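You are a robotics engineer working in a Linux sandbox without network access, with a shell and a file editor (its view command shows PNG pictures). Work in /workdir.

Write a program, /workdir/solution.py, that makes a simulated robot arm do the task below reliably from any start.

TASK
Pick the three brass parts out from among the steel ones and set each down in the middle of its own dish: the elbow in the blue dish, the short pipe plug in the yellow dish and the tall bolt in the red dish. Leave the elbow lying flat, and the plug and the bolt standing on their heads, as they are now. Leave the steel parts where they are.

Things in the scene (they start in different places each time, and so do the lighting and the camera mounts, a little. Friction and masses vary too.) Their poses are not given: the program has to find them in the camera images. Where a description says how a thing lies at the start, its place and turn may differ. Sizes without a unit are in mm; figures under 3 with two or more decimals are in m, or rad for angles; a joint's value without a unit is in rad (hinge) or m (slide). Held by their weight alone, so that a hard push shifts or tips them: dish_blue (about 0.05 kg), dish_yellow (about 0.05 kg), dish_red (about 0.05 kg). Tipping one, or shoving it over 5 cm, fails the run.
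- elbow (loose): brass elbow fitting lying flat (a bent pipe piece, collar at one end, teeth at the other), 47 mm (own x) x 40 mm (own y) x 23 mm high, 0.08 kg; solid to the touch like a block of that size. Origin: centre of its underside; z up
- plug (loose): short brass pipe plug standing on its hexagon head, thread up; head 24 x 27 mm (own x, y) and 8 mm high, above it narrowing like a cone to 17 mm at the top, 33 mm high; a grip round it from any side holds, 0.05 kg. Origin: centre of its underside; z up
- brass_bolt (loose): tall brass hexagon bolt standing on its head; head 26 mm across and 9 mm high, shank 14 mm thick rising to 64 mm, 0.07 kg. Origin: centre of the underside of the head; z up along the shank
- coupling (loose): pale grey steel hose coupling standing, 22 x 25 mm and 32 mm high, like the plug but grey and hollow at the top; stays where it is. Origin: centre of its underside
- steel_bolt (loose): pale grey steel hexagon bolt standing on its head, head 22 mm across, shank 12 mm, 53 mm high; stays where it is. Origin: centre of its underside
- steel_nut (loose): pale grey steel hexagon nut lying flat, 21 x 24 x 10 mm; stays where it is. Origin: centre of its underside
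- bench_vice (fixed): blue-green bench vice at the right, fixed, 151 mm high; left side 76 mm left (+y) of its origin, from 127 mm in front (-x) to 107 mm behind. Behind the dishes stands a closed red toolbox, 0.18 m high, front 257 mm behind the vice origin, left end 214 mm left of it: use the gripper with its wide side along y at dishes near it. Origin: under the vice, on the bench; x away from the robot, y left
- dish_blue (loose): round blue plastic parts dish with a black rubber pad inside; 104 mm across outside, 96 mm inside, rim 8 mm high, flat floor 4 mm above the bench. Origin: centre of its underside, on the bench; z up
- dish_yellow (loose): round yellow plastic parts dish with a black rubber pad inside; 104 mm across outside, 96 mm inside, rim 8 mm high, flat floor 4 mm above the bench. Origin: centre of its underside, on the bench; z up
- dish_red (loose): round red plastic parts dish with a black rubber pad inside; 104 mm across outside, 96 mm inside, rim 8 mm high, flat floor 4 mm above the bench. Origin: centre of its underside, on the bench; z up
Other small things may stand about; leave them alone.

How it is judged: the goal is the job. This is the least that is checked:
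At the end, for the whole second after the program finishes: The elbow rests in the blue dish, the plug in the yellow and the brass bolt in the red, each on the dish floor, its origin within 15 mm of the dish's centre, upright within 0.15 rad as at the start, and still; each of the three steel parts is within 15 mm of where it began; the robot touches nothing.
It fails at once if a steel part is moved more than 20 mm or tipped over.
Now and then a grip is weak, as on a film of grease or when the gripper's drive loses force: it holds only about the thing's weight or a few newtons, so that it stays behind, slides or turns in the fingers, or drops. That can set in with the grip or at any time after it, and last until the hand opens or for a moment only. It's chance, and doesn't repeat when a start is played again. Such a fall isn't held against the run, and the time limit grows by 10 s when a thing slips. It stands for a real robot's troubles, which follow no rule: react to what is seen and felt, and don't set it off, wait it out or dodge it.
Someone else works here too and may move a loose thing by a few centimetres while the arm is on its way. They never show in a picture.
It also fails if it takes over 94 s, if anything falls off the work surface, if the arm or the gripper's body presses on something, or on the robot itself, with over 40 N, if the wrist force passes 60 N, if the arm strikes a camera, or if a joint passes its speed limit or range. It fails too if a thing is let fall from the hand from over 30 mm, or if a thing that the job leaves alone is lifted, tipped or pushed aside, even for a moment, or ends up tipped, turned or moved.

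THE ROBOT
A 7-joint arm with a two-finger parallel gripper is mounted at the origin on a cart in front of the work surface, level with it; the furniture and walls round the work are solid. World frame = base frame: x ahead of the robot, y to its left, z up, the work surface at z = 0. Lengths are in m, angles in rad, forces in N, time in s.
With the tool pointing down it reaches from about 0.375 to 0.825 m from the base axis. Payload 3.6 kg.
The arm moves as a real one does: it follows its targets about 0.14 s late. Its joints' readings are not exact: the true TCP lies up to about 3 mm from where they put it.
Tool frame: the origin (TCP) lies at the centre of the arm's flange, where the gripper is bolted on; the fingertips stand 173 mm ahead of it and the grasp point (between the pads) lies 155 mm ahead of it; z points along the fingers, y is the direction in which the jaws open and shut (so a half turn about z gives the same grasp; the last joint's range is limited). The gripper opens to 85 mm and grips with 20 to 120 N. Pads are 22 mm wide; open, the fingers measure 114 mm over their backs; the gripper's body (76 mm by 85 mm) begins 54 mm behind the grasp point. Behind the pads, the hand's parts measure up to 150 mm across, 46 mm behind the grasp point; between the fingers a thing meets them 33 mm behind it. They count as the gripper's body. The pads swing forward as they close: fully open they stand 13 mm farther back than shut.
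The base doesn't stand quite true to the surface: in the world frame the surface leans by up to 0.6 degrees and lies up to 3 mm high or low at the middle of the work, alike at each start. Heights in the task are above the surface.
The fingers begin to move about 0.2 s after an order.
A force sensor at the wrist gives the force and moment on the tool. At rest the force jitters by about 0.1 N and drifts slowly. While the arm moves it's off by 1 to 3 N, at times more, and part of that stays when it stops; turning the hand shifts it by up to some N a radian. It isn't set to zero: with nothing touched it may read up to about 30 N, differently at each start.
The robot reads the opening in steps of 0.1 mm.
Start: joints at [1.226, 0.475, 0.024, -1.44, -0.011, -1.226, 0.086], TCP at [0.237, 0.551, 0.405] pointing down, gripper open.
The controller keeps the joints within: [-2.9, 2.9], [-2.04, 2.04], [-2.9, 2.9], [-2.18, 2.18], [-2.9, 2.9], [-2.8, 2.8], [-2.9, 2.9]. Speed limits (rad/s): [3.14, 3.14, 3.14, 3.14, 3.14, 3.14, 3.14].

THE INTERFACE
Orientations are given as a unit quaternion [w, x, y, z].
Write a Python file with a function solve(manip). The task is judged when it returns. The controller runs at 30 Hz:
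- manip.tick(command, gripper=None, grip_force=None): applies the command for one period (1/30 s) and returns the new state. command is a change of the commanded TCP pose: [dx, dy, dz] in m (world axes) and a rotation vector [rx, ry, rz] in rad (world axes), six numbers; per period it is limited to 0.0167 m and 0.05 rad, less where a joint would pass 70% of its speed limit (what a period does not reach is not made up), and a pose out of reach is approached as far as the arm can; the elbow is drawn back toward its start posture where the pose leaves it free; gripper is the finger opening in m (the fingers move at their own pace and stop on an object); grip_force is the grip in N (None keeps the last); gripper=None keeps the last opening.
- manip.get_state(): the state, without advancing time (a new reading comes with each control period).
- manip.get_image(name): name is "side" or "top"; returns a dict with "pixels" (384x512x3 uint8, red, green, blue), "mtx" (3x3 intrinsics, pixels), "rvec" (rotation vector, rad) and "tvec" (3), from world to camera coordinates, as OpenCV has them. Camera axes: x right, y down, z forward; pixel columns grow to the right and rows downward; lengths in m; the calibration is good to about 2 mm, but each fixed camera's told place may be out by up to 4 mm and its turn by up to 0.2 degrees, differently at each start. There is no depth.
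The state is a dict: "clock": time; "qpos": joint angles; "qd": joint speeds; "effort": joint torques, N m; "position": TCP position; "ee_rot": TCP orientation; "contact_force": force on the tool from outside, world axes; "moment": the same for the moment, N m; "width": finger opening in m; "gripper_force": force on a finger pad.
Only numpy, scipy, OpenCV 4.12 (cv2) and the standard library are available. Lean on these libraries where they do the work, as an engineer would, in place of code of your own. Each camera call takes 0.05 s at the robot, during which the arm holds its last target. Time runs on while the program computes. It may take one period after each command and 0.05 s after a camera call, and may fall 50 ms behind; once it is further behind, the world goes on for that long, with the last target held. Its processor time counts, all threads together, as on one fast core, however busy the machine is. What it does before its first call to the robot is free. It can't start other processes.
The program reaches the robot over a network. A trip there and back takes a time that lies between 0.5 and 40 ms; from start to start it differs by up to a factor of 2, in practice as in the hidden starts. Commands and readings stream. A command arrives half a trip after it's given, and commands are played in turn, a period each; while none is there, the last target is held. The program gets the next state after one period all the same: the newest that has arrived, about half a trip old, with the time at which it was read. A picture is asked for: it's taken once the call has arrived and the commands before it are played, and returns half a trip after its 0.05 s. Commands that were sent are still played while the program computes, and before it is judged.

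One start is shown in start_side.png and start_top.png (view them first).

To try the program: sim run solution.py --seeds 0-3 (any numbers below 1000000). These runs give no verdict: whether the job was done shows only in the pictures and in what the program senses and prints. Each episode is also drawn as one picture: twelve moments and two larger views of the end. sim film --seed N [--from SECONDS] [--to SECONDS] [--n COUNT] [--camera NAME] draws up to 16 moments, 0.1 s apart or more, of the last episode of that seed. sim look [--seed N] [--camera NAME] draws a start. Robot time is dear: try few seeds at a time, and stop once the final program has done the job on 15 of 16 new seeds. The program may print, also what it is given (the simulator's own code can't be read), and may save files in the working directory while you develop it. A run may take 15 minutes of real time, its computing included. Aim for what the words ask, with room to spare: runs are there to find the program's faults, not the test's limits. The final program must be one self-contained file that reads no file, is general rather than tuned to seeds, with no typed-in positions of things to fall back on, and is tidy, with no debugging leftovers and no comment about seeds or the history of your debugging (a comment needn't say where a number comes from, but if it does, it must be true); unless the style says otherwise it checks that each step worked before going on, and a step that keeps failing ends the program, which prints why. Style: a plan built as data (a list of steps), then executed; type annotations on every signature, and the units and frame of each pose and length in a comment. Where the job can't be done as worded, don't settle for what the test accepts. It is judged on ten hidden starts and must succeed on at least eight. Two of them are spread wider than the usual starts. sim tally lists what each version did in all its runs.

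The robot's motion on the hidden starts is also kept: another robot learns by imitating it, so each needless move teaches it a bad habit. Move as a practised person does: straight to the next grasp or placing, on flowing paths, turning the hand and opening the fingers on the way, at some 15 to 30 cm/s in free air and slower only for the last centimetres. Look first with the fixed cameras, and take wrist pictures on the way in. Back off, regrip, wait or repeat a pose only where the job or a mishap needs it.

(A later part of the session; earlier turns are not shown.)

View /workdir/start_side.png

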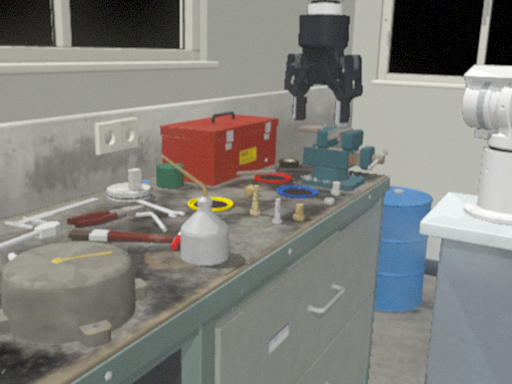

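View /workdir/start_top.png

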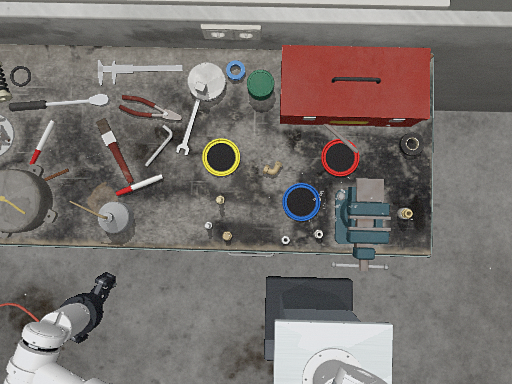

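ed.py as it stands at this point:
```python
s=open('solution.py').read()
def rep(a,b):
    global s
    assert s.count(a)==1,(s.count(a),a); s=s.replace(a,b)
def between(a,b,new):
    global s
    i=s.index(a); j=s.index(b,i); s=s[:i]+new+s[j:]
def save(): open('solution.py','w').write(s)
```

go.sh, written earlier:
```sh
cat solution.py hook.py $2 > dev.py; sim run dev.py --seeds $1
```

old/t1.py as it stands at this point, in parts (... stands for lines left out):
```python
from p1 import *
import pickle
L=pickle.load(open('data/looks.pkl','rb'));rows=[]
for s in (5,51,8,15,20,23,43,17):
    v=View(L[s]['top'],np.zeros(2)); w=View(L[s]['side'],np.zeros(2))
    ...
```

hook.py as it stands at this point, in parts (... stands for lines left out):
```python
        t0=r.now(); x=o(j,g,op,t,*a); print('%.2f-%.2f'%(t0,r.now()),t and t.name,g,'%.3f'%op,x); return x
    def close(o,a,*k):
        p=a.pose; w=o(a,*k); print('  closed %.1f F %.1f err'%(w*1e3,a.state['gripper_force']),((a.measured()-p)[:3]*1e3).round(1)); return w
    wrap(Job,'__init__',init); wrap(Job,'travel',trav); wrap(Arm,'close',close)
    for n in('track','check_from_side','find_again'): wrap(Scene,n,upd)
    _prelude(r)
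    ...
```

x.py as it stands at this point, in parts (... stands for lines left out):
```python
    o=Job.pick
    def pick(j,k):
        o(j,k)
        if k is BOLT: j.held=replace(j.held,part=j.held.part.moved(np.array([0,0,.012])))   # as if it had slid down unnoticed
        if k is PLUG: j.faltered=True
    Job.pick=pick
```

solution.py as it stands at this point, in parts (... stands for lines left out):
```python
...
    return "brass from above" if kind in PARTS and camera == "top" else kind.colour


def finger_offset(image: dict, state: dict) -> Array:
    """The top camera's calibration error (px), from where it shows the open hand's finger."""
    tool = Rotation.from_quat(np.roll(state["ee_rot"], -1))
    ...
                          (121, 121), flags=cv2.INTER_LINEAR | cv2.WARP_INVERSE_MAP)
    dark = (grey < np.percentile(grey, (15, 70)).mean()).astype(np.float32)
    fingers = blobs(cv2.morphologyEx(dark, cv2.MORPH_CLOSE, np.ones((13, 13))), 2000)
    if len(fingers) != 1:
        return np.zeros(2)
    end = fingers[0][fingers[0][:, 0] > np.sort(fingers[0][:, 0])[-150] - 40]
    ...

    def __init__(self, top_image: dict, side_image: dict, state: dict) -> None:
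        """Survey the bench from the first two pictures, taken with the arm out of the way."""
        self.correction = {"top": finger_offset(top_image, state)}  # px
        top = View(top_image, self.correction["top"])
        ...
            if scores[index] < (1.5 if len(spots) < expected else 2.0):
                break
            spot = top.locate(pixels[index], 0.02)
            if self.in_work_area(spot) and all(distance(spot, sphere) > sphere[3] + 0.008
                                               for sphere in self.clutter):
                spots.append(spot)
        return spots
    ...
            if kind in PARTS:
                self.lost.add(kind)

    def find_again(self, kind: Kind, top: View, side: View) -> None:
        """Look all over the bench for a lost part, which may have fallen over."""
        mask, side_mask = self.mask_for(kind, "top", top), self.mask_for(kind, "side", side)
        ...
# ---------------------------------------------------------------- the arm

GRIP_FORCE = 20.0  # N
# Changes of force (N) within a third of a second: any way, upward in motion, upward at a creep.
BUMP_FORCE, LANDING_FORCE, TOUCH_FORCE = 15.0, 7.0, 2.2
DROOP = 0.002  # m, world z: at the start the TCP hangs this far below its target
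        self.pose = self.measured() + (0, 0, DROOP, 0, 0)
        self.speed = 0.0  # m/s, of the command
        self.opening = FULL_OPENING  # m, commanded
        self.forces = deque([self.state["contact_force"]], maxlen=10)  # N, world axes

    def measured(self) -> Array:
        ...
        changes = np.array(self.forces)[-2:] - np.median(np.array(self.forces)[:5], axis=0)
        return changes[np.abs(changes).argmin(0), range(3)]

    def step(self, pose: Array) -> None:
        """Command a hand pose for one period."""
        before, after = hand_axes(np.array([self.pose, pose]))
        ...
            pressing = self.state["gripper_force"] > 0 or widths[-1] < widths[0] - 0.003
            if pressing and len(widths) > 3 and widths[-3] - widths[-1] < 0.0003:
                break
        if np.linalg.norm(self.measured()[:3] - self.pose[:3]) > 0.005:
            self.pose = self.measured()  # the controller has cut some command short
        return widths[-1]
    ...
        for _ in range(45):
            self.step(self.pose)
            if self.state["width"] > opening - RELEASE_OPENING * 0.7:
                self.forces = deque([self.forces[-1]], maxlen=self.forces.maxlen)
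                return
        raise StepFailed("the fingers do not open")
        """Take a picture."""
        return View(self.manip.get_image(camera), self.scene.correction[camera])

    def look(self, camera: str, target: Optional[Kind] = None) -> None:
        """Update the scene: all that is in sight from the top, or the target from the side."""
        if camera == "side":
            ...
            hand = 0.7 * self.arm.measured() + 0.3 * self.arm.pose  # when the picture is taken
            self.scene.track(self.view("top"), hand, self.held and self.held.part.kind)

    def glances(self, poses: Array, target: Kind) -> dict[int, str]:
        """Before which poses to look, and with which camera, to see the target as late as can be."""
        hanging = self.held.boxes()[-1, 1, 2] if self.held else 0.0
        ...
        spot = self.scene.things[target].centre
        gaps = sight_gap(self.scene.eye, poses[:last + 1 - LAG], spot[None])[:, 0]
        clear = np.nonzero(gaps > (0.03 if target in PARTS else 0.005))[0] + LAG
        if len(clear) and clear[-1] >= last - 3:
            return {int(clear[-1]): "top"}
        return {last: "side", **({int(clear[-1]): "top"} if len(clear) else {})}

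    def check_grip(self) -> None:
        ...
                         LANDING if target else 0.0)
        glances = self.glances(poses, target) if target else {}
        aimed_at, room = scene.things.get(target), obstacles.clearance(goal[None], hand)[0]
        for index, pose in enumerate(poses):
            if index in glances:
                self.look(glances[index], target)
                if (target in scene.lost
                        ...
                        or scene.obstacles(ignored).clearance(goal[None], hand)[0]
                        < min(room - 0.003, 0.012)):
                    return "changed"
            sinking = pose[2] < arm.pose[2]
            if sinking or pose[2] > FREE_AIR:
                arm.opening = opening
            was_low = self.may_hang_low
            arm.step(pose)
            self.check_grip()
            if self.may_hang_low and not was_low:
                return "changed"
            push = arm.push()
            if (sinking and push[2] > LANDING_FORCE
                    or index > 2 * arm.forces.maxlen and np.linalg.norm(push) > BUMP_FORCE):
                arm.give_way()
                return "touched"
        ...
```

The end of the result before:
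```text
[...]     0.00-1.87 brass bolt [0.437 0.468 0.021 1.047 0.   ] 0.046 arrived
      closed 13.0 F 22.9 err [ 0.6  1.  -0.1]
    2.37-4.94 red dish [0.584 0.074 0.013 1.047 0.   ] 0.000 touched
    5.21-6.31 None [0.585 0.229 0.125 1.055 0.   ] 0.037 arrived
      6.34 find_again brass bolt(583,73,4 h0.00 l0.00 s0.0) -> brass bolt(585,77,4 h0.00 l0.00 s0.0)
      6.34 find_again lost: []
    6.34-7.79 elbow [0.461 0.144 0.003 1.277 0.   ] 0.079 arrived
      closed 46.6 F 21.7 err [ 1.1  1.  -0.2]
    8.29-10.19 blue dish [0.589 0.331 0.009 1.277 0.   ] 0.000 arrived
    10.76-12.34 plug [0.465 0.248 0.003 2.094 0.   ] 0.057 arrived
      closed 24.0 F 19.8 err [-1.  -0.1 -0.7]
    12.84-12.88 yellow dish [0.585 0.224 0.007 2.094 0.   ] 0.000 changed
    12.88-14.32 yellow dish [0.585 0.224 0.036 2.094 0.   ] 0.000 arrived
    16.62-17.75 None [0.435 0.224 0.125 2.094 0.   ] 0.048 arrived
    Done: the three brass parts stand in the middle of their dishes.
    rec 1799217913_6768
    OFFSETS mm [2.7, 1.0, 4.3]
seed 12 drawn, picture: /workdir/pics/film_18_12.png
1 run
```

```bash
cd /workdir; cat > t5.py <<'E'
from solution import *
import pickle,glob
np.set_printoptions(precision=1,suppress=True,linewidth=200)
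s0,log,p=pickle.load(open('data/r_1799217913_6768.pkl','rb'))
C=s0['position']+[0,0,.002]+np.cumsum([l[1][:3] for l in log],0)
for i,(s,c,g) in enumerate(log):
    if 4.7<s['clock']<5.25: print('%.2f cmd %.1f z %.1f'%(s['clock'],C[i,2]*1e3-173,s['position'][2]*1e3-173),s['contact_force'],'%.1f'%s['gripper_force'])
T=[]
for f in sorted(glob.glob('data/r_*'))[-1:]:
    s0,log,p=pickle.load(open(f,'rb')); ts=np.array([l[0]['clock'] for l in log]); sc=Scene(p[0][2],p[1][2],s0)
    for n,t,im in p[2:]:
        i=min(np.searchsorted(ts,t),len(ts)-1)
        if n=='side' and log[i][2]==0:
            v=View(im,sc.correction['side']); T.append(cv2.resize(im['pixels'][110:230,200:350,::-1],None,fx=4,fy=4,interpolation=cv2.INTER_CUBIC))
cv2.imwrite('v.png',np.hstack(T))
L=pickle.load(open('data/looks.pkl','rb'))
import solution; src=open('solution.py').read().replace("    if len(fingers) != 1:","    print([len(f) for f in fingers])\n    if len(fingers) != 1:").replace("< 5 else","< 50 else"); g={'__name__':'solution'}; exec(src,g)
for s in(0,57,178): print(g['finger_offset'](L[s]['top'],s0))
E
python3 t5.py
```

View /workdir/v.png

```text
4.71 cmd 23.5 z 42.3 [ 4.8 15.5 -4.9] 22.6
4.74 cmd 21.4 z 37.3 [ 4.2 15.6 -5. ] 22.6
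4.78 cmd 19.7 z 32.9 [ 5.1 15.9 -4.9] 22.6
4.81 cmd 18.0 z 29.2 [ 4.2 15.6 -5.4] 22.6
4.84 cmd 16.9 z 26.1 [ 4.2 15.2 -4.5] 22.6
4.88 cmd 15.9 z 24.2 [ 4.1 17.3 28.4] 26.0
4.91 cmd 15.0 z 24.0 [-1.8 19.9 37.6] 27.0
4.94 cmd 24.0 z 23.9 [-4.8 20.2 48.6] 28.4
4.97 cmd 24.0 z 23.9 [-5.2 19.2 47.9] 28.3
5.01 cmd 24.0 z 23.9 [-4.2 17.4 41.4] 27.6
5.04 cmd 24.0 z 24.0 [-1.7 16.6 31.6] 26.5
5.08 cmd 24.0 z 24.1 [ 0.3 16.  26.6] 25.9
5.11 cmd 24.0 z 24.1 [ 1.1 15.4 23.9] 25.6
5.14 cmd 24.0 z 24.2 [ 1.7 15.1 22.4] 25.4
5.17 cmd 24.0 z 23.1 [ 3.6 21.2 -6.3] 0.0
5.21 cmd 24.0 z 22.9 [ 4.3 14.9 -4.8] 0.0
5.24 cmd 24.9 z 23.3 [ 4.4 15.5 -1.7] 0.0
[4851]
[-1.  -1.4]
[5774]
[-2.5 -4.5]
[5623]
[-2.8 -4.7]
```

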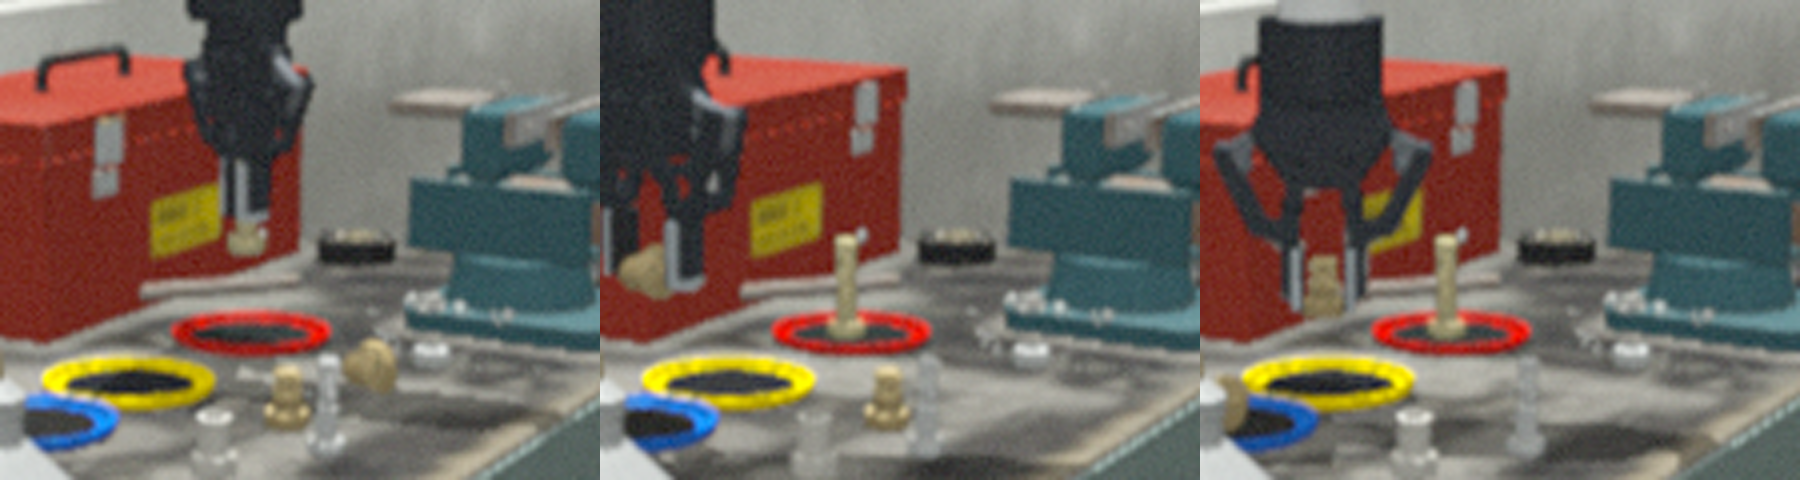

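```bash
cd /workdir; python3 - <<'E'
from ed import *
between("    def look(self","    def glances",'''    def look(self, camera: str, target: Kind) -> None:
        """Look on the move: from the top at all in sight, from the side at target and load."""
        before, asked_at = self.arm.measured(), self.arm.state["clock"]
        view = self.view(camera)
        self.arm.state = self.manip.get_state()
        share = 1 - CAMERA_TIME / max(self.arm.state["clock"] - asked_at, CAMERA_TIME)
        hand = before + share * (self.arm.measured() - before)  # when the picture was taken
        if camera == "top":
            self.scene.track(view, hand, self.held.part.kind if self.held else None)
            return
        self.scene.check_from_side(view, target)
        if self.held:
            self.may_hang_low |= self.scene.hangs_low(view, self.held.carried_to(hand))

''')
rep('''        if len(clear) and clear[-1] >= last - 3:
            return {int(clear[-1]): "top"}
''','''        if self.held:
            clear = clear[clear < last - 5]
        elif len(clear) and clear[-1] >= last - 3:
            return {int(clear[-1]): "top"}
''')
rep("LAG = 4 ","CAMERA_TIME = 0.05  # s, from the taking of a picture to the reading after it\nLAG = 4 ")
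rep('''    def find_again(''','''    def hangs_low(self, side: View, part: Thing) -> bool:
        """Whether the held part shows clearly lower than it ought to be."""
        match = side.match(self.mask_for(part.kind, "side", side), part, 0.18)
        return bool(match.slide[1] > 2.5 and abs(match.slide[0]) < 8
                    and match.cover > match.cover_before + 0.1)

    def find_again(''')
rep('''

TURNS =''','''
    def carried_to(self, hand: Array) -> Thing:
        """Where the part is at a hand pose that has (about) the tilt for setting it down."""
        placing = self.set_down(np.zeros(3)).turned(hand[3] - self.pose[3])
        return placing.part.moved(hand[:3] - placing.pose[:3])


TURNS =''')
rep('''            was_low = self.may_hang_low
            arm.step(pose)
            self.check_grip()
            if self.may_hang_low and not was_low:
                return "changed"
''','''            arm.step(pose)
            self.check_grip()
''')
rep('''            sinking = pose[2] <''','''            if self.may_hang_low and not hung_low:
                return "changed"
            sinking = pose[2] <''')
rep('''        for index, pose in enumerate(poses):
''','''        hung_low = self.may_hang_low
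        for index, pose in enumerate(poses):
''')
rep('''            push = arm.push()
            if (sinking and push[2] > LANDING_FORCE
                    or index > 2 * arm.forces.maxlen and np.linalg.norm(push) > BUMP_FORCE):''','''            if (sinking or index > 2 * FORCE_WINDOW) and arm.is_blocked(sinking):''')
rep('''    def step(self''','''    def is_blocked(self, sinking: bool) -> bool:
        """Whether the moving hand has run into something."""
        push, jolt = self.push(), self.forces[-1] - self.forces[0]
        return bool(np.linalg.norm(push) > BUMP_FORCE
                    or sinking and (push[2] > LANDING_FORCE or jolt[2] > BUMP_FORCE))

    def step(self''')
rep("maxlen=10)","maxlen=FORCE_WINDOW)")
rep("maxlen=self.forces.maxlen","maxlen=FORCE_WINDOW")
rep("# Changes of force (N) within a third of a second: any way,","FORCE_WINDOW = 10  # periods\n# Changes of force (N) within that window: any way,")
rep('''        if np.linalg.norm(self.measured()[:3] - self.pose[:3]) > 0.005:''','''        if np.linalg.norm(self.measured()[:3] - self.pose[:3]) > 0.006:''')
rep('''            if self.in_work_area(spot) and all(distance(spot, sphere) > sphere[3] + 0.008
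                                               for sphere in self.clutter):''','''            if (self.in_work_area(spot) and all(distance(spot, other) > 0.012 for other in spots)
                    and all(distance(spot, ball) > ball[3] + 0.008 for ball in self.clutter)):''')
save()
s=open('hook.py').read()
s=s.replace("    wrap(Job,'__init__'","""    def hang(o,sc,v,p):
        m=v.match(sc.mask_for(p.kind,'side',v),p,.18); x=o(sc,v,p); print('  hang',m.slide.round(1),'%.2f %.2f'%(m.cover,m.cover_before),x); return x
    def feel(o,j,*a):
        x=o(j,*a)
        if not x or j.faltered: print('  felt',x,'faltered',j.faltered)
        return x
    wrap(Scene,'hangs_low',hang); wrap(Job,'feel_down',feel)
    wrap(Job,'__init__'""")
open('hook.py','w').write(s)
E
sed -i 's/if k is BOLT: /if k is not PLUG: /; s/0,0,.012/0,0,.025 if k is BOLT else .011/; /faltered/d' x.py; sh go.sh 13 x.py; sh go.sh 38; sh go.sh 45; sh go.sh 60
```

```text
seed 13: ran (23.22 s, 0.16 s of it while the program computed)
  peaks (forces smoothed over 0.04 s; joint_speed as a share of its limit): {'wrist_N': 20.57, 'joint_speed': 0.46}; upsets: ['elbow was moved 32 mm at 1.3 s']
  printed:
    corr {'top': array([-1.156, -0.317]), 'side': array([ 0.746, -0.116])} steel 3 elbow(594,302,0 h4.05 l0.00 s0.0) plug(372,199,-1 h0.00 l0.00 s0.0) brass bolt(555,432,1 h0.00 l0.00 s0.0)
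      1.33 track elbow(594,302,0 h4.05 l0.00 s0.0) -> elbow(576,275,0 h4.06 l0.00 s0.0)
    0.00-2.27 brass bolt [0.555 0.432 0.022 1.047 0.   ] 0.046 arrived
      closed 13.0 F 22.8 err [ 0.7  0.9 -0.2]
      hang [-0.4 11.5] 0.29 0.00 True
    2.77-3.99 red dish [ 0.489  0.25  -0.     1.047  0.   ] 0.000 changed
      hang [-0.2 11.4] 0.30 0.00 True
    3.99-4.76 red dish [0.489 0.25  0.042 1.047 0.   ] 0.000 arrived
    6.36-7.36 None [0.459 0.37  0.125 1.047 0.   ] 0.037 arrived
      7.39 find_again lost: []
    7.39-9.10 plug [0.372 0.199 0.002 0.    0.   ] 0.057 arrived
      closed 24.8 F 19.5 err [ 1.   0.3 -0.1]
      hang [2.4 1.1] 0.46 0.40 False
    9.60-11.43 yellow dish [0.49  0.362 0.008 0.    0.   ] 0.000 arrived
    12.00-13.67 elbow [0.576 0.275 0.004 0.922 0.   ] 0.072 arrived
      closed 39.1 F 20.8 err [ 1.6 -2.6 -0.5]
      15.00 track lost: ['plug']
      hang [0.4 4.4] 0.48 0.25 True
    14.17-15.42 blue dish [ 0.558  0.089 -0.003  0.661  0.   ] 0.000 changed
      hang [-0.5  4.3] 0.55 0.29 True
    15.42-15.98 blue dish [0.558 0.089 0.016 0.661 0.   ] 0.000 arrived
    16.98-18.12 None [0.408 0.089 0.125 0.661 0.   ] 0.063 arrived
      18.15 find_again lost: ['plug']
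    18.15-18.36 None [0.408 0.089 0.125 0.661 0.   ] 0.063 arrived
    Step 'inspect' failed: not upright in the middle of its dish: plug.
    18.39-18.62 None [0.408 0.089 0.125 0.661 0.   ] 0.063 arrived
    18.65-19.75 None [0.588 0.059 0.125 0.661 0.   ] 0.063 arrived
    Step 'pick' failed: the plug is nowhere to be seen.
    19.78-19.93 None [0.588 0.059 0.125 0.661 0.   ] 0.063 arrived
    19.96-20.09 None [0.588 0.059 0.125 0.661 0.   ] 0.063 arrived
    Step 'pick' failed: the plug is nowhere to be seen.
    20.12-20.26 None [0.588 0.059 0.125 0.661 0.   ] 0.063 arrived
    20.29-20.43 None [0.588 0.059 0.125 0.661 0.   ] 0.063 arrived
    Step 'pick' failed: the plug is nowhere to be seen.
    20.46-20.60 None [0.588 0.059 0.125 0.661 0.   ] 0.063 arrived
    20.63-20.77 None [0.588 0.059 0.125 0.661 0.   ] 0.063 arrived
    Step 'pick' failed: the plug is nowhere to be seen.
    20.80-20.93 None [0.588 0.059 0.125 0.661 0.   ] 0.063 arrived
    20.97-21.11 None [0.588 0.059 0.125 0.661 0.   ] 0.063 arrived
    Step 'pick' failed: the plug is nowhere to be seen.
    21.14-21.27 None [0.588 0.059 0.125 0.661 0.   ] 0.063 arrived
    21.31-21.44 None [0.588 0.059 0.125 0.661 0.   ] 0.063 arrived
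    Step 'pick' failed: the plug is nowhere to be seen.
    21.48-21.61 None [0.588 0.059 0.125 0.661 0.   ] 0.063 arrived
    21.64-21.78 None [0.588 0.059 0.125 0.661 0.   ] 0.063 arrived
    Step 'pick' failed: the plug is nowhere to be seen.
    Giving up: it keeps failing.
    rec 1799218045_6835
    OFFSETS mm [2.0, 0.0, 1.3]
seed 13 drawn, picture: /workdir/pics/film_19_13.png
1 run
seed 38: ran (17.79 s, 0.07 s of it while the program computed)
  peaks (forces smoothed over 0.04 s; joint_speed as a share of its limit): {'wrist_N': 25.82, 'joint_speed': 0.4}; upsets: ['elbow was moved 34 mm at 1.0 s']
  printed:
    corr {'top': array([-1.829, -0.566]), 'side': array([ 1.431, -0.365])} steel 3 elbow(412,218,-1 h5.35 l0.00 s0.0) plug(488,50,-1 h0.00 l0.00 s0.0) brass bolt(425,311,-1 h0.00 l0.00 s0.0)
      1.27 track elbow(412,218,-1 h5.35 l0.00 s0.0) -> elbow(417,185,-1 h5.35 l0.00 s0.0)
    0.00-2.14 brass bolt [0.425 0.311 0.02  1.047 0.   ] 0.046 arrived
      closed 13.0 F 22.9 err [ 0.6  0.8 -0.2]
      hang [0.4 0.3] 0.30 0.30 False
    2.64-4.17 red dish [0.528 0.255 0.025 1.047 0.   ] 0.000 arrived
    4.74-6.56 elbow [0.416 0.184 0.003 2.209 0.   ] 0.072 arrived
      closed 39.1 F 21.0 err [-0.4  0.5 -0.6]
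      hang [5.2 1.5] 0.42 0.39 False
    7.06-10.07 blue dish [ 0.599 -0.027  0.007  0.115  0.   ] 0.000 arrived
    10.63-12.70 plug [0.488 0.05  0.002 1.571 0.   ] 0.043 arrived
      closed 22.8 F 21.2 err [-0.9  0.5 -0.3]
      hang [-1.   0.3] 0.79 0.76 False
    13.13-14.58 yellow dish [0.587 0.086 0.007 1.571 0.   ] 0.000 arrived
    15.15-16.28 None [0.437 0.086 0.125 1.571 0.   ] 0.047 arrived
      16.32 track elbow(598,-27,3 h3.26 l0.00 s0.0) -> elbow(602,-27,3 h3.26 l0.00 s0.0)
    Done: the three brass parts stand in the middle of their dishes.
    rec 1799218070_6856
    OFFSETS mm [3.2, 2.3, 3.5]
seed 38 drawn, picture: /workdir/pics/film_20_38.png
1 run
seed 45: ran (16.92 s, 0.08 s of it while the program computed)
  peaks (forces smoothed over 0.04 s; joint_speed as a share of its limit): {'wrist_N': 7.69, 'joint_speed': 0.26}
  printed:
    corr {'top': array([ 0.696, -1.721]), 'side': array([-2.281, -0.089])} steel 3 elbow(438,364,-0 h2.82 l0.00 s0.0) plug(404,123,-1 h0.00 l0.00 s0.0) brass bolt(474,195,-1 h0.00 l0.00 s0.0)
    0.00-2.11 elbow [0.438 0.364 0.004 1.247 0.   ] 0.079 arrived
      closed 46.7 F 21.7 err [1.  0.7 0. ]
      hang [0.6 9.8] 0.04 0.02 False
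    2.61-4.54 blue dish [0.583 0.175 0.008 1.247 0.   ] 0.000 arrived
    5.11-6.53 brass bolt [0.474 0.195 0.02  1.309 0.   ] 0.046 arrived
      closed 13.0 F 23.0 err [ 1.  -0.1 -0.1]
      hang [-1.2  0.6] 0.50 0.45 False
    7.03-8.90 red dish [0.594 0.027 0.025 1.309 0.   ] 0.000 arrived
    9.47-11.37 plug [0.404 0.123 0.002 1.571 0.   ] 0.057 arrived
      closed 24.7 F 19.3 err [ 0.2 -0.6 -0.2]
      hang [-1.7  0.8] 0.78 0.69 False
    11.87-13.90 yellow dish [0.604 0.285 0.008 1.571 0.   ] 0.000 arrived
    14.47-15.40 None [0.634 0.375 0.125 1.571 0.   ] 0.049 arrived
    Done: the three brass parts stand in the middle of their dishes.
    rec 1799218092_6878
    OFFSETS mm [1.6, 1.5, 1.0]
seed 45 drawn, picture: /workdir/pics/film_21_45.png
1 run
seed 60: stopped at 93.54 s: the program stopped with an error, or used up its computing time (93.54 s, 0.3 s of it while the program computed)
  peaks (forces smoothed over 0.04 s; joint_speed as a share of its limit): {'wrist_N': 2.94, 'joint_speed': 0.32}
  printed:
    corr {'top': array([ 0.396, -1.169]), 'side': array([1.072, 1.559])} steel 3 elbow(529,320,0 h0.02 l0.00 s0.0) plug(367,209,-1 h0.00 l0.00 s0.0) brass bolt(395,160,-1 h0.00 l0.00 s0.0)
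      1.82 check_from_side plug(367,209,-1 h0.00 l0.00 s0.0) -> plug(355,226,-1 h0.00 l0.00 s0.0)
      1.82 check_from_side lost: ['plug']
    0.00-1.82 plug [0.367 0.209 0.002 1.833 0.   ] 0.057 changed
    1.82-2.73 None [0.246 0.302 0.125 1.822 0.   ] 0.057 arrived
      2.77 find_again plug(355,226,-1 h0.00 l0.00 s0.0) -> plug(367,209,-1 h0.00 l0.00 s0.0)
      2.77 find_again lost: []
      3.73 check_from_side plug(367,209,-1 h0.00 l0.00 s0.0) -> plug(355,226,-1 h0.00 l0.00 s0.0)
      3.73 check_from_side lost: ['plug']
    2.77-3.73 plug [0.367 0.209 0.002 1.833 0.   ] 0.057 changed
    3.73-4.64 None [0.244 0.301 0.125 1.832 0.   ] 0.057 arrived
      4.67 find_again plug(355,226,-1 h0.00 l0.00 s0.0) -> plug(367,209,-1 h0.00 l0.00 s0.0)
      4.67 find_again lost: []
      5.62 check_from_side plug(367,209,-1 h0.00 l0.00 s0.0) -> plug(355,227,-1 h0.00 l0.00 s0.0)
      5.62 check_from_side lost: ['plug']
    4.67-5.62 plug [0.367 0.209 0.002 1.833 0.   ] 0.057 changed
    5.62-6.54 None [0.244 0.301 0.125 1.833 0.   ] 0.057 arrived
      6.58 find_again plug(355,227,-1 h0.00 l0.00 s0.0) -> plug(367,209,-1 h0.00 l0.00 s0.0)
      6.58 find_again lost: []
      7.53 check_from_side plug(367,209,-1 h0.00 l0.00 s0.0) -> plug(355,227,-1 h0.00 l0.00 s0.0)
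      7.53 check_from_side lost: ['plug']
    6.58-7.53 plug [0.367 0.209 0.002 1.833 0.   ] 0.057 changed
    7.53-8.45 None [0.245 0.301 0.125 1.833 0.   ] 0.057 arrived
      8.48 find_again plug(355,227,-1 h0.00 l0.00 s0.0) -> plug(367,209,-1 h0.00 l0.00 s0.0)
      8.48 find_again lost: []
      9.43 check_from_side plug(367,209,-1 h0.00 l0.00 s0.0) -> plug(355,227,-1 h0.00 l0.00 s0.0)
      9.43 check_from_side lost: ['plug']
    8.48-9.43 plug [0.367 0.209 0.002 1.833 0.   ] 0.057 changed
    9.43-10.35 None [0.245 0.301 0.125 1.833 0.   ] 0.057 arrived
      10.38 find_again plug(355,227,-1 h0.00 l0.00 s0.0) -> plug(367,209,-1 h0.00 l0.00 s0.0)
      10.38 find_again lost: []
      11.33 check_from_side plug(367,209,-1 h0.00 l0.00 s0.0) -> plug(355,226,-1 h0.00 l0.00 s0.0)
      11.33 check_from_side lost: ['plug']
    10.38-11.33 plug [0.367 0.209 0.002 1.833 0.   ] 0.057 changed
    11.33-12.26 None [0.244 0.301 0.125 1.833 0.   ] 0.057 arrived
      12.29 find_again plug(355,226,-1 h0.00 l0.00 s0.0) -> plug(367,209,-1 h0.00 l0.00 s0.0)
      12.29 find_again lost: []
      13.24 check_from_side plug(367,209,-1 h0.00 l0.00 s0.0) -> plug(355,227,-1 h0.00 l0.00 s0.0)
      13.24 check_from_side lost: ['plug']
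    12.29-13.24 plug [0.367 0.209 0.002 1.833 0.   ] 0.057 changed
    Step 'pick' failed: the hand did not get down to the plug.
    13.24-14.21 None [0.245 0.301 0.125 1.833 0.   ] 0.057 arrived
      14.24 find_again plug(355,227,-1 h0.00 l0.00 s0.0) -> plug(367,209,-1 h0.00 l0.00 s0.0)
      14.24 find_again lost: []
      15.19 check_from_side plug(367,209,-1 h0.00 l0.00 s0.0) -> plug(355,226,-1 h0.00 l0.00 s0.0)
      15.19 check_from_side lost: ['plug']
    14.24-15.19 plug [0.367 0.209 0.002 1.833 0.   ] 0.057 changed
    15.19-16.11 None [0.244 0.301 0.125 1.833 0.   ] 0.057 arrived
      16.14 find_again plug(355,226,-1 h0.00 l0.00 s0.0) -> plug(367,209,-1 h0.00 l0.00 s0.0)
      16.14 find_again lost: []
      17.10 check_from_side plug(367,209,-1 h0.00 l0.00 s0.0) -> plug(355,226,-1 h0.00 l0.00 s0.0)
      17.10 check_from_side lost: ['plug']
    16.14-17.10 plug [0.367 0.209 0.002 1.833 0.   ] 0.057 changed
    17.10-18.02 None [0.244 0.301 0.125 1.833 0.   ] 0.057 arrived
      18.05 find_again plug(355,226,-1 h0.00 l0.00 s0.0) -> plug(367,209,-1 h0.00 l0.00 s0.0)
      18.05 find_again lost: []
      19.00 check_from_side plug(367,209,-1 h0.00 l0.00 s0.0) -> plug(355,226,-1 h0.00 l0.00 s0.0)
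      19.00 check_from_side lost: ['plug']
    18.05-19.00 plug [0.367 0.209 0.002 1.833 0.   ] 0.057 changed
    19.00-19.92 None [0.244 0.301 0.125 1.833 0.   ] 0.057 arrived
      19.95 find_again plug(355,226,-1 h0.00 l0.00 s0.0) -> plug(367,209,-1 h0.00 l0.00 s0.0)
      19.95 find_again lost: []
      20.91 check_from_side plug(367,209,-1 h0.00 l0.00 s0.0) -> plug(355,226,-1 h0.00 l0.00 s0.0)
      20.91 check_from_side lost: ['plug']
    19.95-20.91 plug [0.367 0.209 0.002 1.833 0.   ] 0.057 changed
    20.91-21.82 None [0.244 0.301 0.125 1.833 0.   ] 0.057 arrived
      21.86 find_again plug(355,226,-1 h0.00 l0.00 s0.0) -> plug(367,209,-1 h0.00 l0.00 s0.0)
      21.86 find_again lost: []
      22.81 check_from_side plug(367,209,-1 h0.00 l0.00 s0.0) -> plug(355,226,-1 h0.00 l0.00 s0.0)
      22.81 check_from_side lost: ['plug']
    21.86-22.81 plug [0.367 0.209 0.002 1.833 0.   ] 0.057 changed
    22.81-23.73 None [0.244 0.301 0.125 1.833 0.   ] 0.057 arrived
      23.76 find_again plug(355,226,-1 h0.00 l0.00 s0.0) -> plug(367,209,-1 h0.00 l0.00 s0.0)
      23.76 find_again lost: []
      24.71 check_from_side plug(367,209,-1 h0.00 l0.00 s0.0) -> plug(355,226,-1 h0.00 l0.00 s0.0)
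      24.71 check_from_side lost: ['plug']
    23.76-24.71 plug [0.367 0.209 0.002 1.833 0.   ] 0.057 changed
    24.71-25.62 None [0.244 0.301 0.125 1.833 0.   ] 0.057 arrived
      25.66 find_again plug(355,226,-1 h0.00 l0.00 s0.0) -> plug(367,209,-1 h0.00 l0.00 s0.0)
      25.66 find_again lost: []
      26.62 check_from_side plug(367,209,-1 h0.00 l0.00 s0.0) -> plug(355,226,-1 h0.00 l0.00 s0.0)
      26.62 check_from_side lost: ['plug']
    25.66-26.62 plug [0.367 0.209 0.002 1.833 0.   ] 0.057 changed
    Step 'pick' failed: the hand did not get down to the plug.
    26.62-27.58 None [0.245 0.301 0.125 1.833 0.   ] 0.057 arrived
      27.62 find_again plug(355,226,-1 h0.00 l0.00 s0.0) -> plug(367,209,-1 h0.00 l0.00 s0.0)
      27.62 find_again lost: []
      28.57 check_from_side plug(367,209,-1 h0.00 l0.00 s0.0) -> plug(355,226,-1 h0.00 l0.00 s0.0)
      28.57 check_from_side lost: ['plug']
    27.62-28.57 plug [0.367 0.209 0.002 1.833 0.   ] 0.057 changed
    28.57-29.48 None [0.244 0.301 0.125 1.833 0.   ] 0.057 arrived
      29.52 find_again plug(355,226,-1 h0.00 l0.00 s0.0) -> plug(367,209,-1 h0.00 l0.00 s0.0)
      29.52 find_again lost: []
      30.48 check_from_side plug(367,209,-1 h0.00 l0.00 s0.0) -> plug(355,226,-1 h0.00 l0.00 s0.0)
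      30.48 check_from_side lost: ['plug']
    29.52-30.48 plug [0.367 0.209 0.002 1.833 0.   ] 0.057 changed
    30.48-31.39 None [0.244 0.301 0.125 1.833 0.   ] 0.057 arrived
      31.43 find_again plug(355,226,-1 h0.00 l0.00 s0.0) -> plug(367,209,-1 h0.00 l0.00 s0.0)
      31.43 find_again lost: []
      32.38 check_from_side plug(367,209,-1 h0.00 l0.00 s0.0) -> plug(354,227,-1 h0.00 l0.00 s0.0)
      32.38 check_from_side lost: ['plug']
    31.43-32.38 plug [0.367 0.209 0.002 1.833 0.   ] 0.057 changed
    32.38-33.29 None [0.244 0.301 0.125 1.833 0.   ] 0.057 arrived
      33.33 find_again plug(354,227,-1 h0.00 l0.00 s0.0) -> plug(367,209,-1 h0.00 l0.00 s0.0)
      33.33 find_again lost: []
      34.27 check_from_side plug(367,209,-1 h0.00 l0.00 s0.0) -> plug(354,227,-1 h0.00 l0.00 s0.0)
      34.27 check_from_side lost: ['plug']
    33.33-34.27 plug [0.367 0.209 0.002 1.833 0.   ] 0.057 changed
    34.27-35.20 None [0.245 0.301 0.125 1.833 0.   ] 0.057 arrived
      35.23 find_again plug(354,227,-1 h0.00 l0.00 s0.0) -> plug(367,209,-1 h0.00 l0.00 s0.0)
      35.23 find_again lost: []
      36.18 check_from_side plug(367,209,-1 h0.00 l0.00 s0.0) -> plug(355,227,-1 h0.00 l0.00 s0.0)
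      36.18 check_from_side lost: ['plug']
    35.23-36.18 plug [0.367 0.209 0.002 1.833 0.   ] 0.057 changed
    36.18-37.10 None [0.244 0.301 0.125 1.833 0.   ] 0.057 arrived
      37.13 find_again plug(355,227,-1 h0.00 l0.00 s0.0) -> plug(367,209,-1 h0.00 l0.00 s0.0)
      37.13 find_again lost: []
      38.08 check_from_side plug(367,209,-1 h0.00 l0.00 s0.0) -> plug(355,227,-1 h0.00 l0.00 s0.0)
      38.08 check_from_side lost: ['plug']
    37.13-38.08 plug [0.367 0.209 0.002 1.833 0.   ] 0.057 changed
    38.08-39.00 None [0.245 0.301 0.125 1.833 0.   ] 0.057 arrived
      39.03 find_again plug(355,227,-1 h0.00 l0.00 s0.0) -> plug(367,209,-1 h0.00 l0.00 s0.0)
      39.03 find_again lost: []
      39.99 check_from_side plug(367,209,-1 h0.00 l0.00 s0.0) -> plug(355,227,-1 h0.00 l0.00 s0.0)
      39.99 check_from_side lost: ['plug']
    39.03-39.99 plug [0.367 0.209 0.002 1.833 0.   ] 0.057 changed
    Step 'pick' failed: the hand did not get down to the plug.
    39.99-40.96 None [0.244 0.301 0.125 1.833 0.   ] 0.057 arrived
      40.99 find_again plug(355,227,-1 h0.00 l0.00 s0.0) -> plug(367,209,-1 h0.00 l0.00 s0.0)
      40.99 find_again lost: []
      41.94 check_from_side plug(367,209,-1 h0.00 l0.00 s0.0) -> plug(355,227,-1 h0.00 l0.00 s0.0)
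      41.94 check_from_side lost: ['plug']
    40.99-41.94 plug [0.367 0.209 0.002 1.833 0.   ] 0.057 changed
    41.94-42.86 None [0.245 0.301 0.125 1.833 0.   ] 0.057 arrived
      42.89 find_again plug(355,227,-1 h0.00 l0.00 s0.0) -> plug(367,209,-1 h0.00 l0.00 s0.0)
      42.89 find_again lost: []
      43.85 check_from_side plug(367,209,-1 h0.00 l0.00 s0.0) -> plug(355,226,-1 h0.00 l0.00 s0.0)
      43.85 check_from_side lost: ['plug']
    42.89-43.85 plug [0.367 0.209 0.002 1.833 0.   ] 0.057 changed
    43.85-44.77 None [0.244 0.301 0.125 1.833 0.   ] 0.057 arrived
      44.80 find_again plug(355,226,-1 h0.00 l0.00 s0.0) -> plug(367,209,-1 h0.00 l0.00 s0.0)
      44.80 find_again lost: []
      45.75 check_from_side plug(367,209,-1 h0.00 l0.00 s0.0) -> plug(355,227,-1 h0.00 l0.00 s0.0)
      45.75 check_from_side lost: ['plug']
    44.80-45.75 plug [0.367 0.209 0.002 1.833 0.   ] 0.057 changed
    45.75-46.67 None [0.244 0.301 0.125 1.833 0.   ] 0.057 arrived
      46.70 find_again plug(355,227,-1 h0.00 l0.00 s0.0) -> plug(367,209,-1 h0.00 l0.00 s0.0)
      46.70 find_again lost: []
      47.65 check_from_side plug(367,209,-1 h0.00 l0.00 s0.0) -> plug(355,227,-1 h0.00 l0.00 s0.0)
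      47.65 check_from_side lost: ['plug']
    46.70-47.65 plug [0.367 0.209 0.002 1.833 0.   ] 0.057 changed
    47.65-48.58 None [0.245 0.301 0.125 1.833 0.   ] 0.057 arrived
      48.61 find_again plug(355,227,-1 h0.00 l0.00 s0.0) -> plug(367,209,-1 h0.00 l0.00 s0.0)
      48.61 find_again lost: []
      49.56 check_from_side plug(367,209,-1 h0.00 l0.00 s0.0) -> plug(355,226,-1 h0.00 l0.00 s0.0)
      49.56 check_from_side lost: ['plug']
    48.61-49.56 plug [0.367 0.209 0.002 1.833 0.   ] 0.057 changed
    49.56-50.48 None [0.245 0.301 0.125 1.833 0.   ] 0.057 arrived
      50.51 find_again plug(355,226,-1 h0.00 l0.00 s0.0) -> plug(367,209,-1 h0.00 l0.00 s0.0)
      50.51 find_again lost: []
      51.46 check_from_side plug(367,209,-1 h0.00 l0.00 s0.0) -> plug(355,227,-1 h0.00 l0.00 s0.0)
      51.46 check_from_side lost: ['plug']
    50.51-51.46 plug [0.367 0.209 0.002 1.833 0.   ] 0.057 changed
    51.46-52.38 None [0.244 0.301 0.125 1.833 0.   ] 0.057 arrived
      52.41 find_again plug(355,227,-1 h0.00 l0.00 s0.0) -> plug(367,209,-1 h0.00 l0.00 s0.0)
      52.41 find_again lost: []
      53.37 check_from_side plug(367,209,-1 h0.00 l0.00 s0.0) -> plug(355,226,-1 h0.00 l0.00 s0.0)
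      53.37 check_from_side lost: ['plug']
    52.41-53.37 plug [0.367 0.209 0.002 1.833 0.   ] 0.057 changed
    Step 'pick' failed: the hand did not get down to the plug.
    53.37-54.33 None [0.244 0.301 0.125 1.833 0.   ] 0.057 arrived
      54.37 find_again plug(355,226,-1 h0.00 l0.00 s0.0) -> plug(367,209,-1 h0.00 l0.00 s0.0)
      54.37 find_again lost: []
      55.32 check_from_side plug(367,209,-1 h0.00 l0.00 s0.0) -> plug(355,227,-1 h0.00 l0.00 s0.0)
      55.32 check_from_side lost: ['plug']
    54.37-55.32 plug [0.367 0.209 0.002 1.833 0.   ] 0.057 changed
    55.32-56.23 None [0.244 0.301 0.125 1.833 0.   ] 0.057 arrived
      56.27 find_again plug(355,227,-1 h0.00 l0.00 s0.0) -> plug(367,209,-1 h0.00 l0.00 s0.0)
      56.27 find_again lost: []
      57.23 check_from_side plug(367,209,-1 h0.00 l0.00 s0.0) -> plug(355,227,-1 h0.00 l0.00 s0.0)
      57.23 check_from_side lost: ['plug']
    56.27-57.23 plug [0.367 0.209 0.002 1.833 0.   ] 0.057 changed
    57.23-58.14 None [0.244 0.301 0.125 1.833 0.   ] 0.057 arrived
      58.17 find_again plug(355,227,-1 h0.00 l0.00 s0.0) -> plug(367,209,-1 h0.00 l0.00 s0.0)
      58.17 find_again lost: []
      59.12 check_from_side plug(367,209,-1 h0.00 l0.00 s0.0) -> plug(355,227,-1 h0.00 l0.00 s0.0)
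      59.12 check_from_side lost: ['plug']
    58.17-59.12 plug [0.367 0.209 0.002 1.833 0.   ] 0.057 changed
    59.12-60.04 None [0.244 0.301 0.125 1.833 0.   ] 0.057 arrived
      60.08 find_again plug(355,227,-1 h0.00 l0.00 s0.0) -> plug(367,209,-1 h0.00 l0.00 s0.0)
      60.08 find_again lost: []
      61.02 check_from_side plug(367,209,-1 h0.00 l0.00 s0.0) -> plug(355,226,-1 h0.00 l0.00 s0.0)
      61.02 check_from_side lost: ['plug']
    60.08-61.02 plug [0.367 0.209 0.002 1.833 0.   ] 0.057 changed
    61.02-61.95 None [0.244 0.301 0.125 1.833 0.   ] 0.057 arrived
      61.98 find_again plug(355,226,-1 h0.00 l0.00 s0.0) -> plug(367,209,-1 h0.00 l0.00 s0.0)
      61.98 find_again lost: []
      62.93 check_from_side plug(367,209,-1 h0.00 l0.00 s0.0) -> plug(355,227,-1 h0.00 l0.00 s0.0)
      62.93 check_from_side lost: ['plug']
    61.98-62.93 plug [0.367 0.209 0.002 1.833 0.   ] 0.057 changed
    62.93-63.85 None [0.244 0.301 0.125 1.833 0.   ] 0.057 arrived
      63.88 find_again plug(355,227,-1 h0.00 l0.00 s0.0) -> plug(367,209,-1 h0.00 l0.00 s0.0)
      63.88 find_again lost: []
      64.83 check_from_side plug(367,209,-1 h0.00 l0.00 s0.0) -> plug(354,227,-1 h0.00 l0.00 s0.0)
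      64.83 check_from_side lost: ['plug']
    63.88-64.83 plug [0.367 0.209 0.002 1.833 0.   ] 0.057 changed
    64.83-65.75 None [0.244 0.301 0.125 1.833 0.   ] 0.057 arrived
      65.78 find_again plug(354,227,-1 h0.00 l0.00 s0.0) -> plug(367,209,-1 h0.00 l0.00 s0.0)
      65.78 find_again lost: []
      66.74 check_from_side plug(367,209,-1 h0.00 l0.00 s0.0) -> plug(355,227,-1 h0.00 l0.00 s0.0)
      66.74 check_from_side lost: ['plug']
    65.78-66.74 plug [0.367 0.209 0.002 1.833 0.   ] 0.057 changed
    Step 'pick' failed: the hand did not get down to the plug.
    66.74-67.71 None [0.244 0.301 0.125 1.833 0.   ] 0.057 arrived
      67.74 find_again plug(355,227,-1 h0.00 l0.00 s0.0) -> plug(367,209,-1 h0.00 l0.00 s0.0)
      67.74 find_again lost: []
      68.69 check_from_side plug(367,209,-1 h0.00 l0.00 s0.0) -> plug(355,227,-1 h0.00 l0.00 s0.0)
      68.69 check_from_side lost: ['plug']
    67.74-68.69 plug [0.367 0.209 0.002 1.833 0.   ] 0.057 changed
    68.69-69.61 None [0.244 0.301 0.125 1.833 0.   ] 0.057 arrived
      69.64 find_again plug(355,227,-1 h0.00 l0.00 s0.0) -> plug(367,209,-1 h0.00 l0.00 s0.0)
      69.64 find_again lost: []
      70.60 check_from_side plug(367,209,-1 h0.00 l0.00 s0.0) -> plug(354,227,-1 h0.00 l0.00 s0.0)
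      70.60 check_from_side lost: ['plug']
    69.64-70.60 plug [0.367 0.209 0.002 1.833 0.   ] 0.057 changed
    70.60-71.52 None [0.244 0.301 0.125 1.833 0.   ] 0.057 arrived
      71.55 find_again plug(354,227,-1 h0.00 l0.00 s0.0) -> plug(367,209,-1 h0.00 l0.00 s0.0)
      71.55 find_again lost: []
      72.50 check_from_side plug(367,209,-1 h0.00 l0.00 s0.0) -> plug(355,226,-1 h0.00 l0.00 s0.0)
      72.50 check_from_side lost: ['plug']
    71.55-72.50 plug [0.367 0.209 0.002 1.833 0.   ] 0.057 changed
    72.50-73.42 None [0.244 0.301 0.125 1.833 0.   ] 0.057 arrived
      73.45 find_again plug(355,226,-1 h0.00 l0.00 s0.0) -> plug(367,209,-1 h0.00 l0.00 s0.0)
      73.45 find_again lost: []
      74.40 check_from_side plug(367,209,-1 h0.00 l0.00 s0.0) -> plug(355,226,-1 h0.00 l0.00 s0.0)
      74.40 check_from_side lost: ['plug']
    73.45-74.40 plug [0.367 0.209 0.002 1.833 0.   ] 0.057 changed
    74.40-75.32 None [0.244 0.301 0.125 1.833 0.   ] 0.057 arrived
      75.35 find_again plug(355,226,-1 h0.00 l0.00 s0.0) -> plug(367,209,-1 h0.00 l0.00 s0.0)
      75.35 find_again lost: []
      76.31 check_from_side plug(367,209,-1 h0.00 l0.00 s0.0) -> plug(355,227,-1 h0.00 l0.00 s0.0)
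      76.31 check_from_side lost: ['plug']
    75.35-76.31 plug [0.367 0.209 0.002 1.833 0.   ] 0.057 changed
    76.31-77.22 None [0.244 0.301 0.125 1.833 0.   ] 0.057 arrived
      77.26 find_again plug(355,227,-1 h0.00 l0.00 s0.0) -> plug(367,209,-1 h0.00 l0.00 s0.0)
      77.26 find_again lost: []
      78.21 check_from_side plug(367,209,-1 h0.00 l0.00 s0.0) -> plug(355,227,-1 h0.00 l0.00 s0.0)
      78.21 check_from_side lost: ['plug']
    77.26-78.21 plug [0.367 0.209 0.002 1.833 0.   ] 0.057 changed
    78.21-79.12 None [0.244 0.301 0.125 1.833 0.   ] 0.057 arrived
      79.16 find_again plug(355,227,-1 h0.00 l0.00 s0.0) -> plug(367,209,-1 h0.00 l0.00 s0.0)
      79.16 find_again lost: []
      80.12 check_from_side plug(367,209,-1 h0.00 l0.00 s0.0) -> plug(355,227,-1 h0.00 l0.00 s0.0)
      80.12 check_from_side lost: ['plug']
    79.16-80.12 plug [0.367 0.209 0.002 1.833 0.   ] 0.057 changed
    Step 'pick' failed: the hand did not get down to the plug.
    80.12-81.08 None [0.244 0.301 0.125 1.833 0.   ] 0.057 arrived
      81.12 find_again plug(355,227,-1 h0.00 l0.00 s0.0) -> plug(367,209,-1 h0.00 l0.00 s0.0)
      81.12 find_again lost: []
      82.07 check_from_sideTraceback (most recent call last):
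      File "/workdir/dev.py", line 1359, in solve
        _pk.dump((s0,r.log,r.pics),open('data/r_%s.pkl'%k,'wb'))
        ~~~~~~~~^^^^^^^^^^^^^^^^^^^^^^^^^^^^^^^^^^^^^^^^^^^^^^^^
    OSError: [Errno 27] File too large
     plug(367,209,-1 h0.00 l0.00 s0.0) -> plug(355,227,-1 h0.00 l0.00 s0.0)
      82.07 check_from_side lost: ['plug']
    81.12-82.07 plug [0.367 0.209 0.002 1.833 0.   ] 0.057 changed
    82.07-82.98 None [0.244 0.301 0.125 1.833 0.   ] 0.057 arrived
      83.02 find_again plug(355,227,-1 h0.00 l0.00 s0.0) -> plug(367,209,-1 h0.00 l0.00 s0.0)
      83.02 find_again lost: []
      83.97 check_from_side plug(367,209,-1 h0.00 l0.00 s0.0) -> plug(355,227,-1 h0.00 l0.00 s0.0)
      83.97 check_from_side lost: ['plug']
    83.02-83.97 plug [0.367 0.209 0.002 1.833 0.   ] 0.057 changed
    83.97-84.89 None [0.245 0.301 0.125 1.833 0.   ] 0.057 arrived
      84.92 find_again plug(355,227,-1 h0.00 l0.00 s0.0) -> plug(367,209,-1 h0.00 l0.00 s0.0)
      84.92 find_again lost: []
      85.88 check_from_side plug(367,209,-1 h0.00 l0.00 s0.0) -> plug(355,226,-1 h0.00 l0.00 s0.0)
      85.88 check_from_side lost: ['plug']
    84.92-85.88 plug [0.367 0.209 0.002 1.833 0.   ] 0.057 changed
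    85.88-86.79 None [0.244 0.301 0.125 1.833 0.   ] 0.057 arrived
      86.83 find_again plug(355,226,-1 h0.00 l0.00 s0.0) -> plug(367,209,-1 h0.00 l0.00 s0.0)
      86.83 find_again lost: []
      87.78 check_from_side plug(367,209,-1 h0.00 l0.00 s0.0) -> plug(355,227,-1 h0.00 l0.00 s0.0)
      87.78 check_from_side lost: ['plug']
    86.83-87.78 plug [0.367 0.209 0.002 1.833 0.   ] 0.057 changed
    87.78-88.69 None [0.244 0.301 0.125 1.833 0.   ] 0.057 arrived
      88.72 find_again plug(355,227,-1 h0.00 l0.00 s0.0) -> plug(367,209,-1 h0.00 l0.00 s0.0)
      88.72 find_again lost: []
      89.68 check_from_side plug(367,209,-1 h0.00 l0.00 s0.0) -> plug(355,226,-1 h0.00 l0.00 s0.0)
      89.68 check_from_side lost: ['plug']
    88.72-89.68 plug [0.367 0.209 0.002 1.833 0.   ] 0.057 changed
    89.68-90.60 None [0.245 0.301 0.125 1.833 0.   ] 0.057 arrived
      90.63 find_again plug(355,226,-1 h0.00 l0.00 s0.0) -> plug(367,209,-1 h0.00 l0.00 s0.0)
      90.63 find_again lost: []
      91.58 check_from_side plug(367,209,-1 h0.00 l0.00 s0.0) -> plug(354,227,-1 h0.00 l0.00 s0.0)
      91.58 check_from_side lost: ['plug']
    90.63-91.58 plug [0.367 0.209 0.002 1.833 0.   ] 0.057 changed
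    91.58-92.50 None [0.245 0.301 0.125 1.833 0.   ] 0.057 arrived
      92.53 find_again plug(354,227,-1 h0.00 l0.00 s0.0) -> plug(367,209,-1 h0.00 l0.00 s0.0)
      92.53 find_again lost: []
      93.49 check_from_side plug(367,209,-1 h0.00 l0.00 s0.0) -> plug(355,227,-1 h0.00 l0.00 s0.0)
      93.49 check_from_side lost: ['plug']
    92.53-93.49 plug [0.367 0.209 0.002 1.833 0.   ] 0.057 changed
    Step 'pick' failed: the hand did not get down to the plug.
    Giving up: it keeps failing.
    rec 1799218356_6899
    OFFSETS mm [129.7, 194.5, 122.6]
seed 60 drawn, picture: /workdir/pics/film_22_60.png
1 run
```

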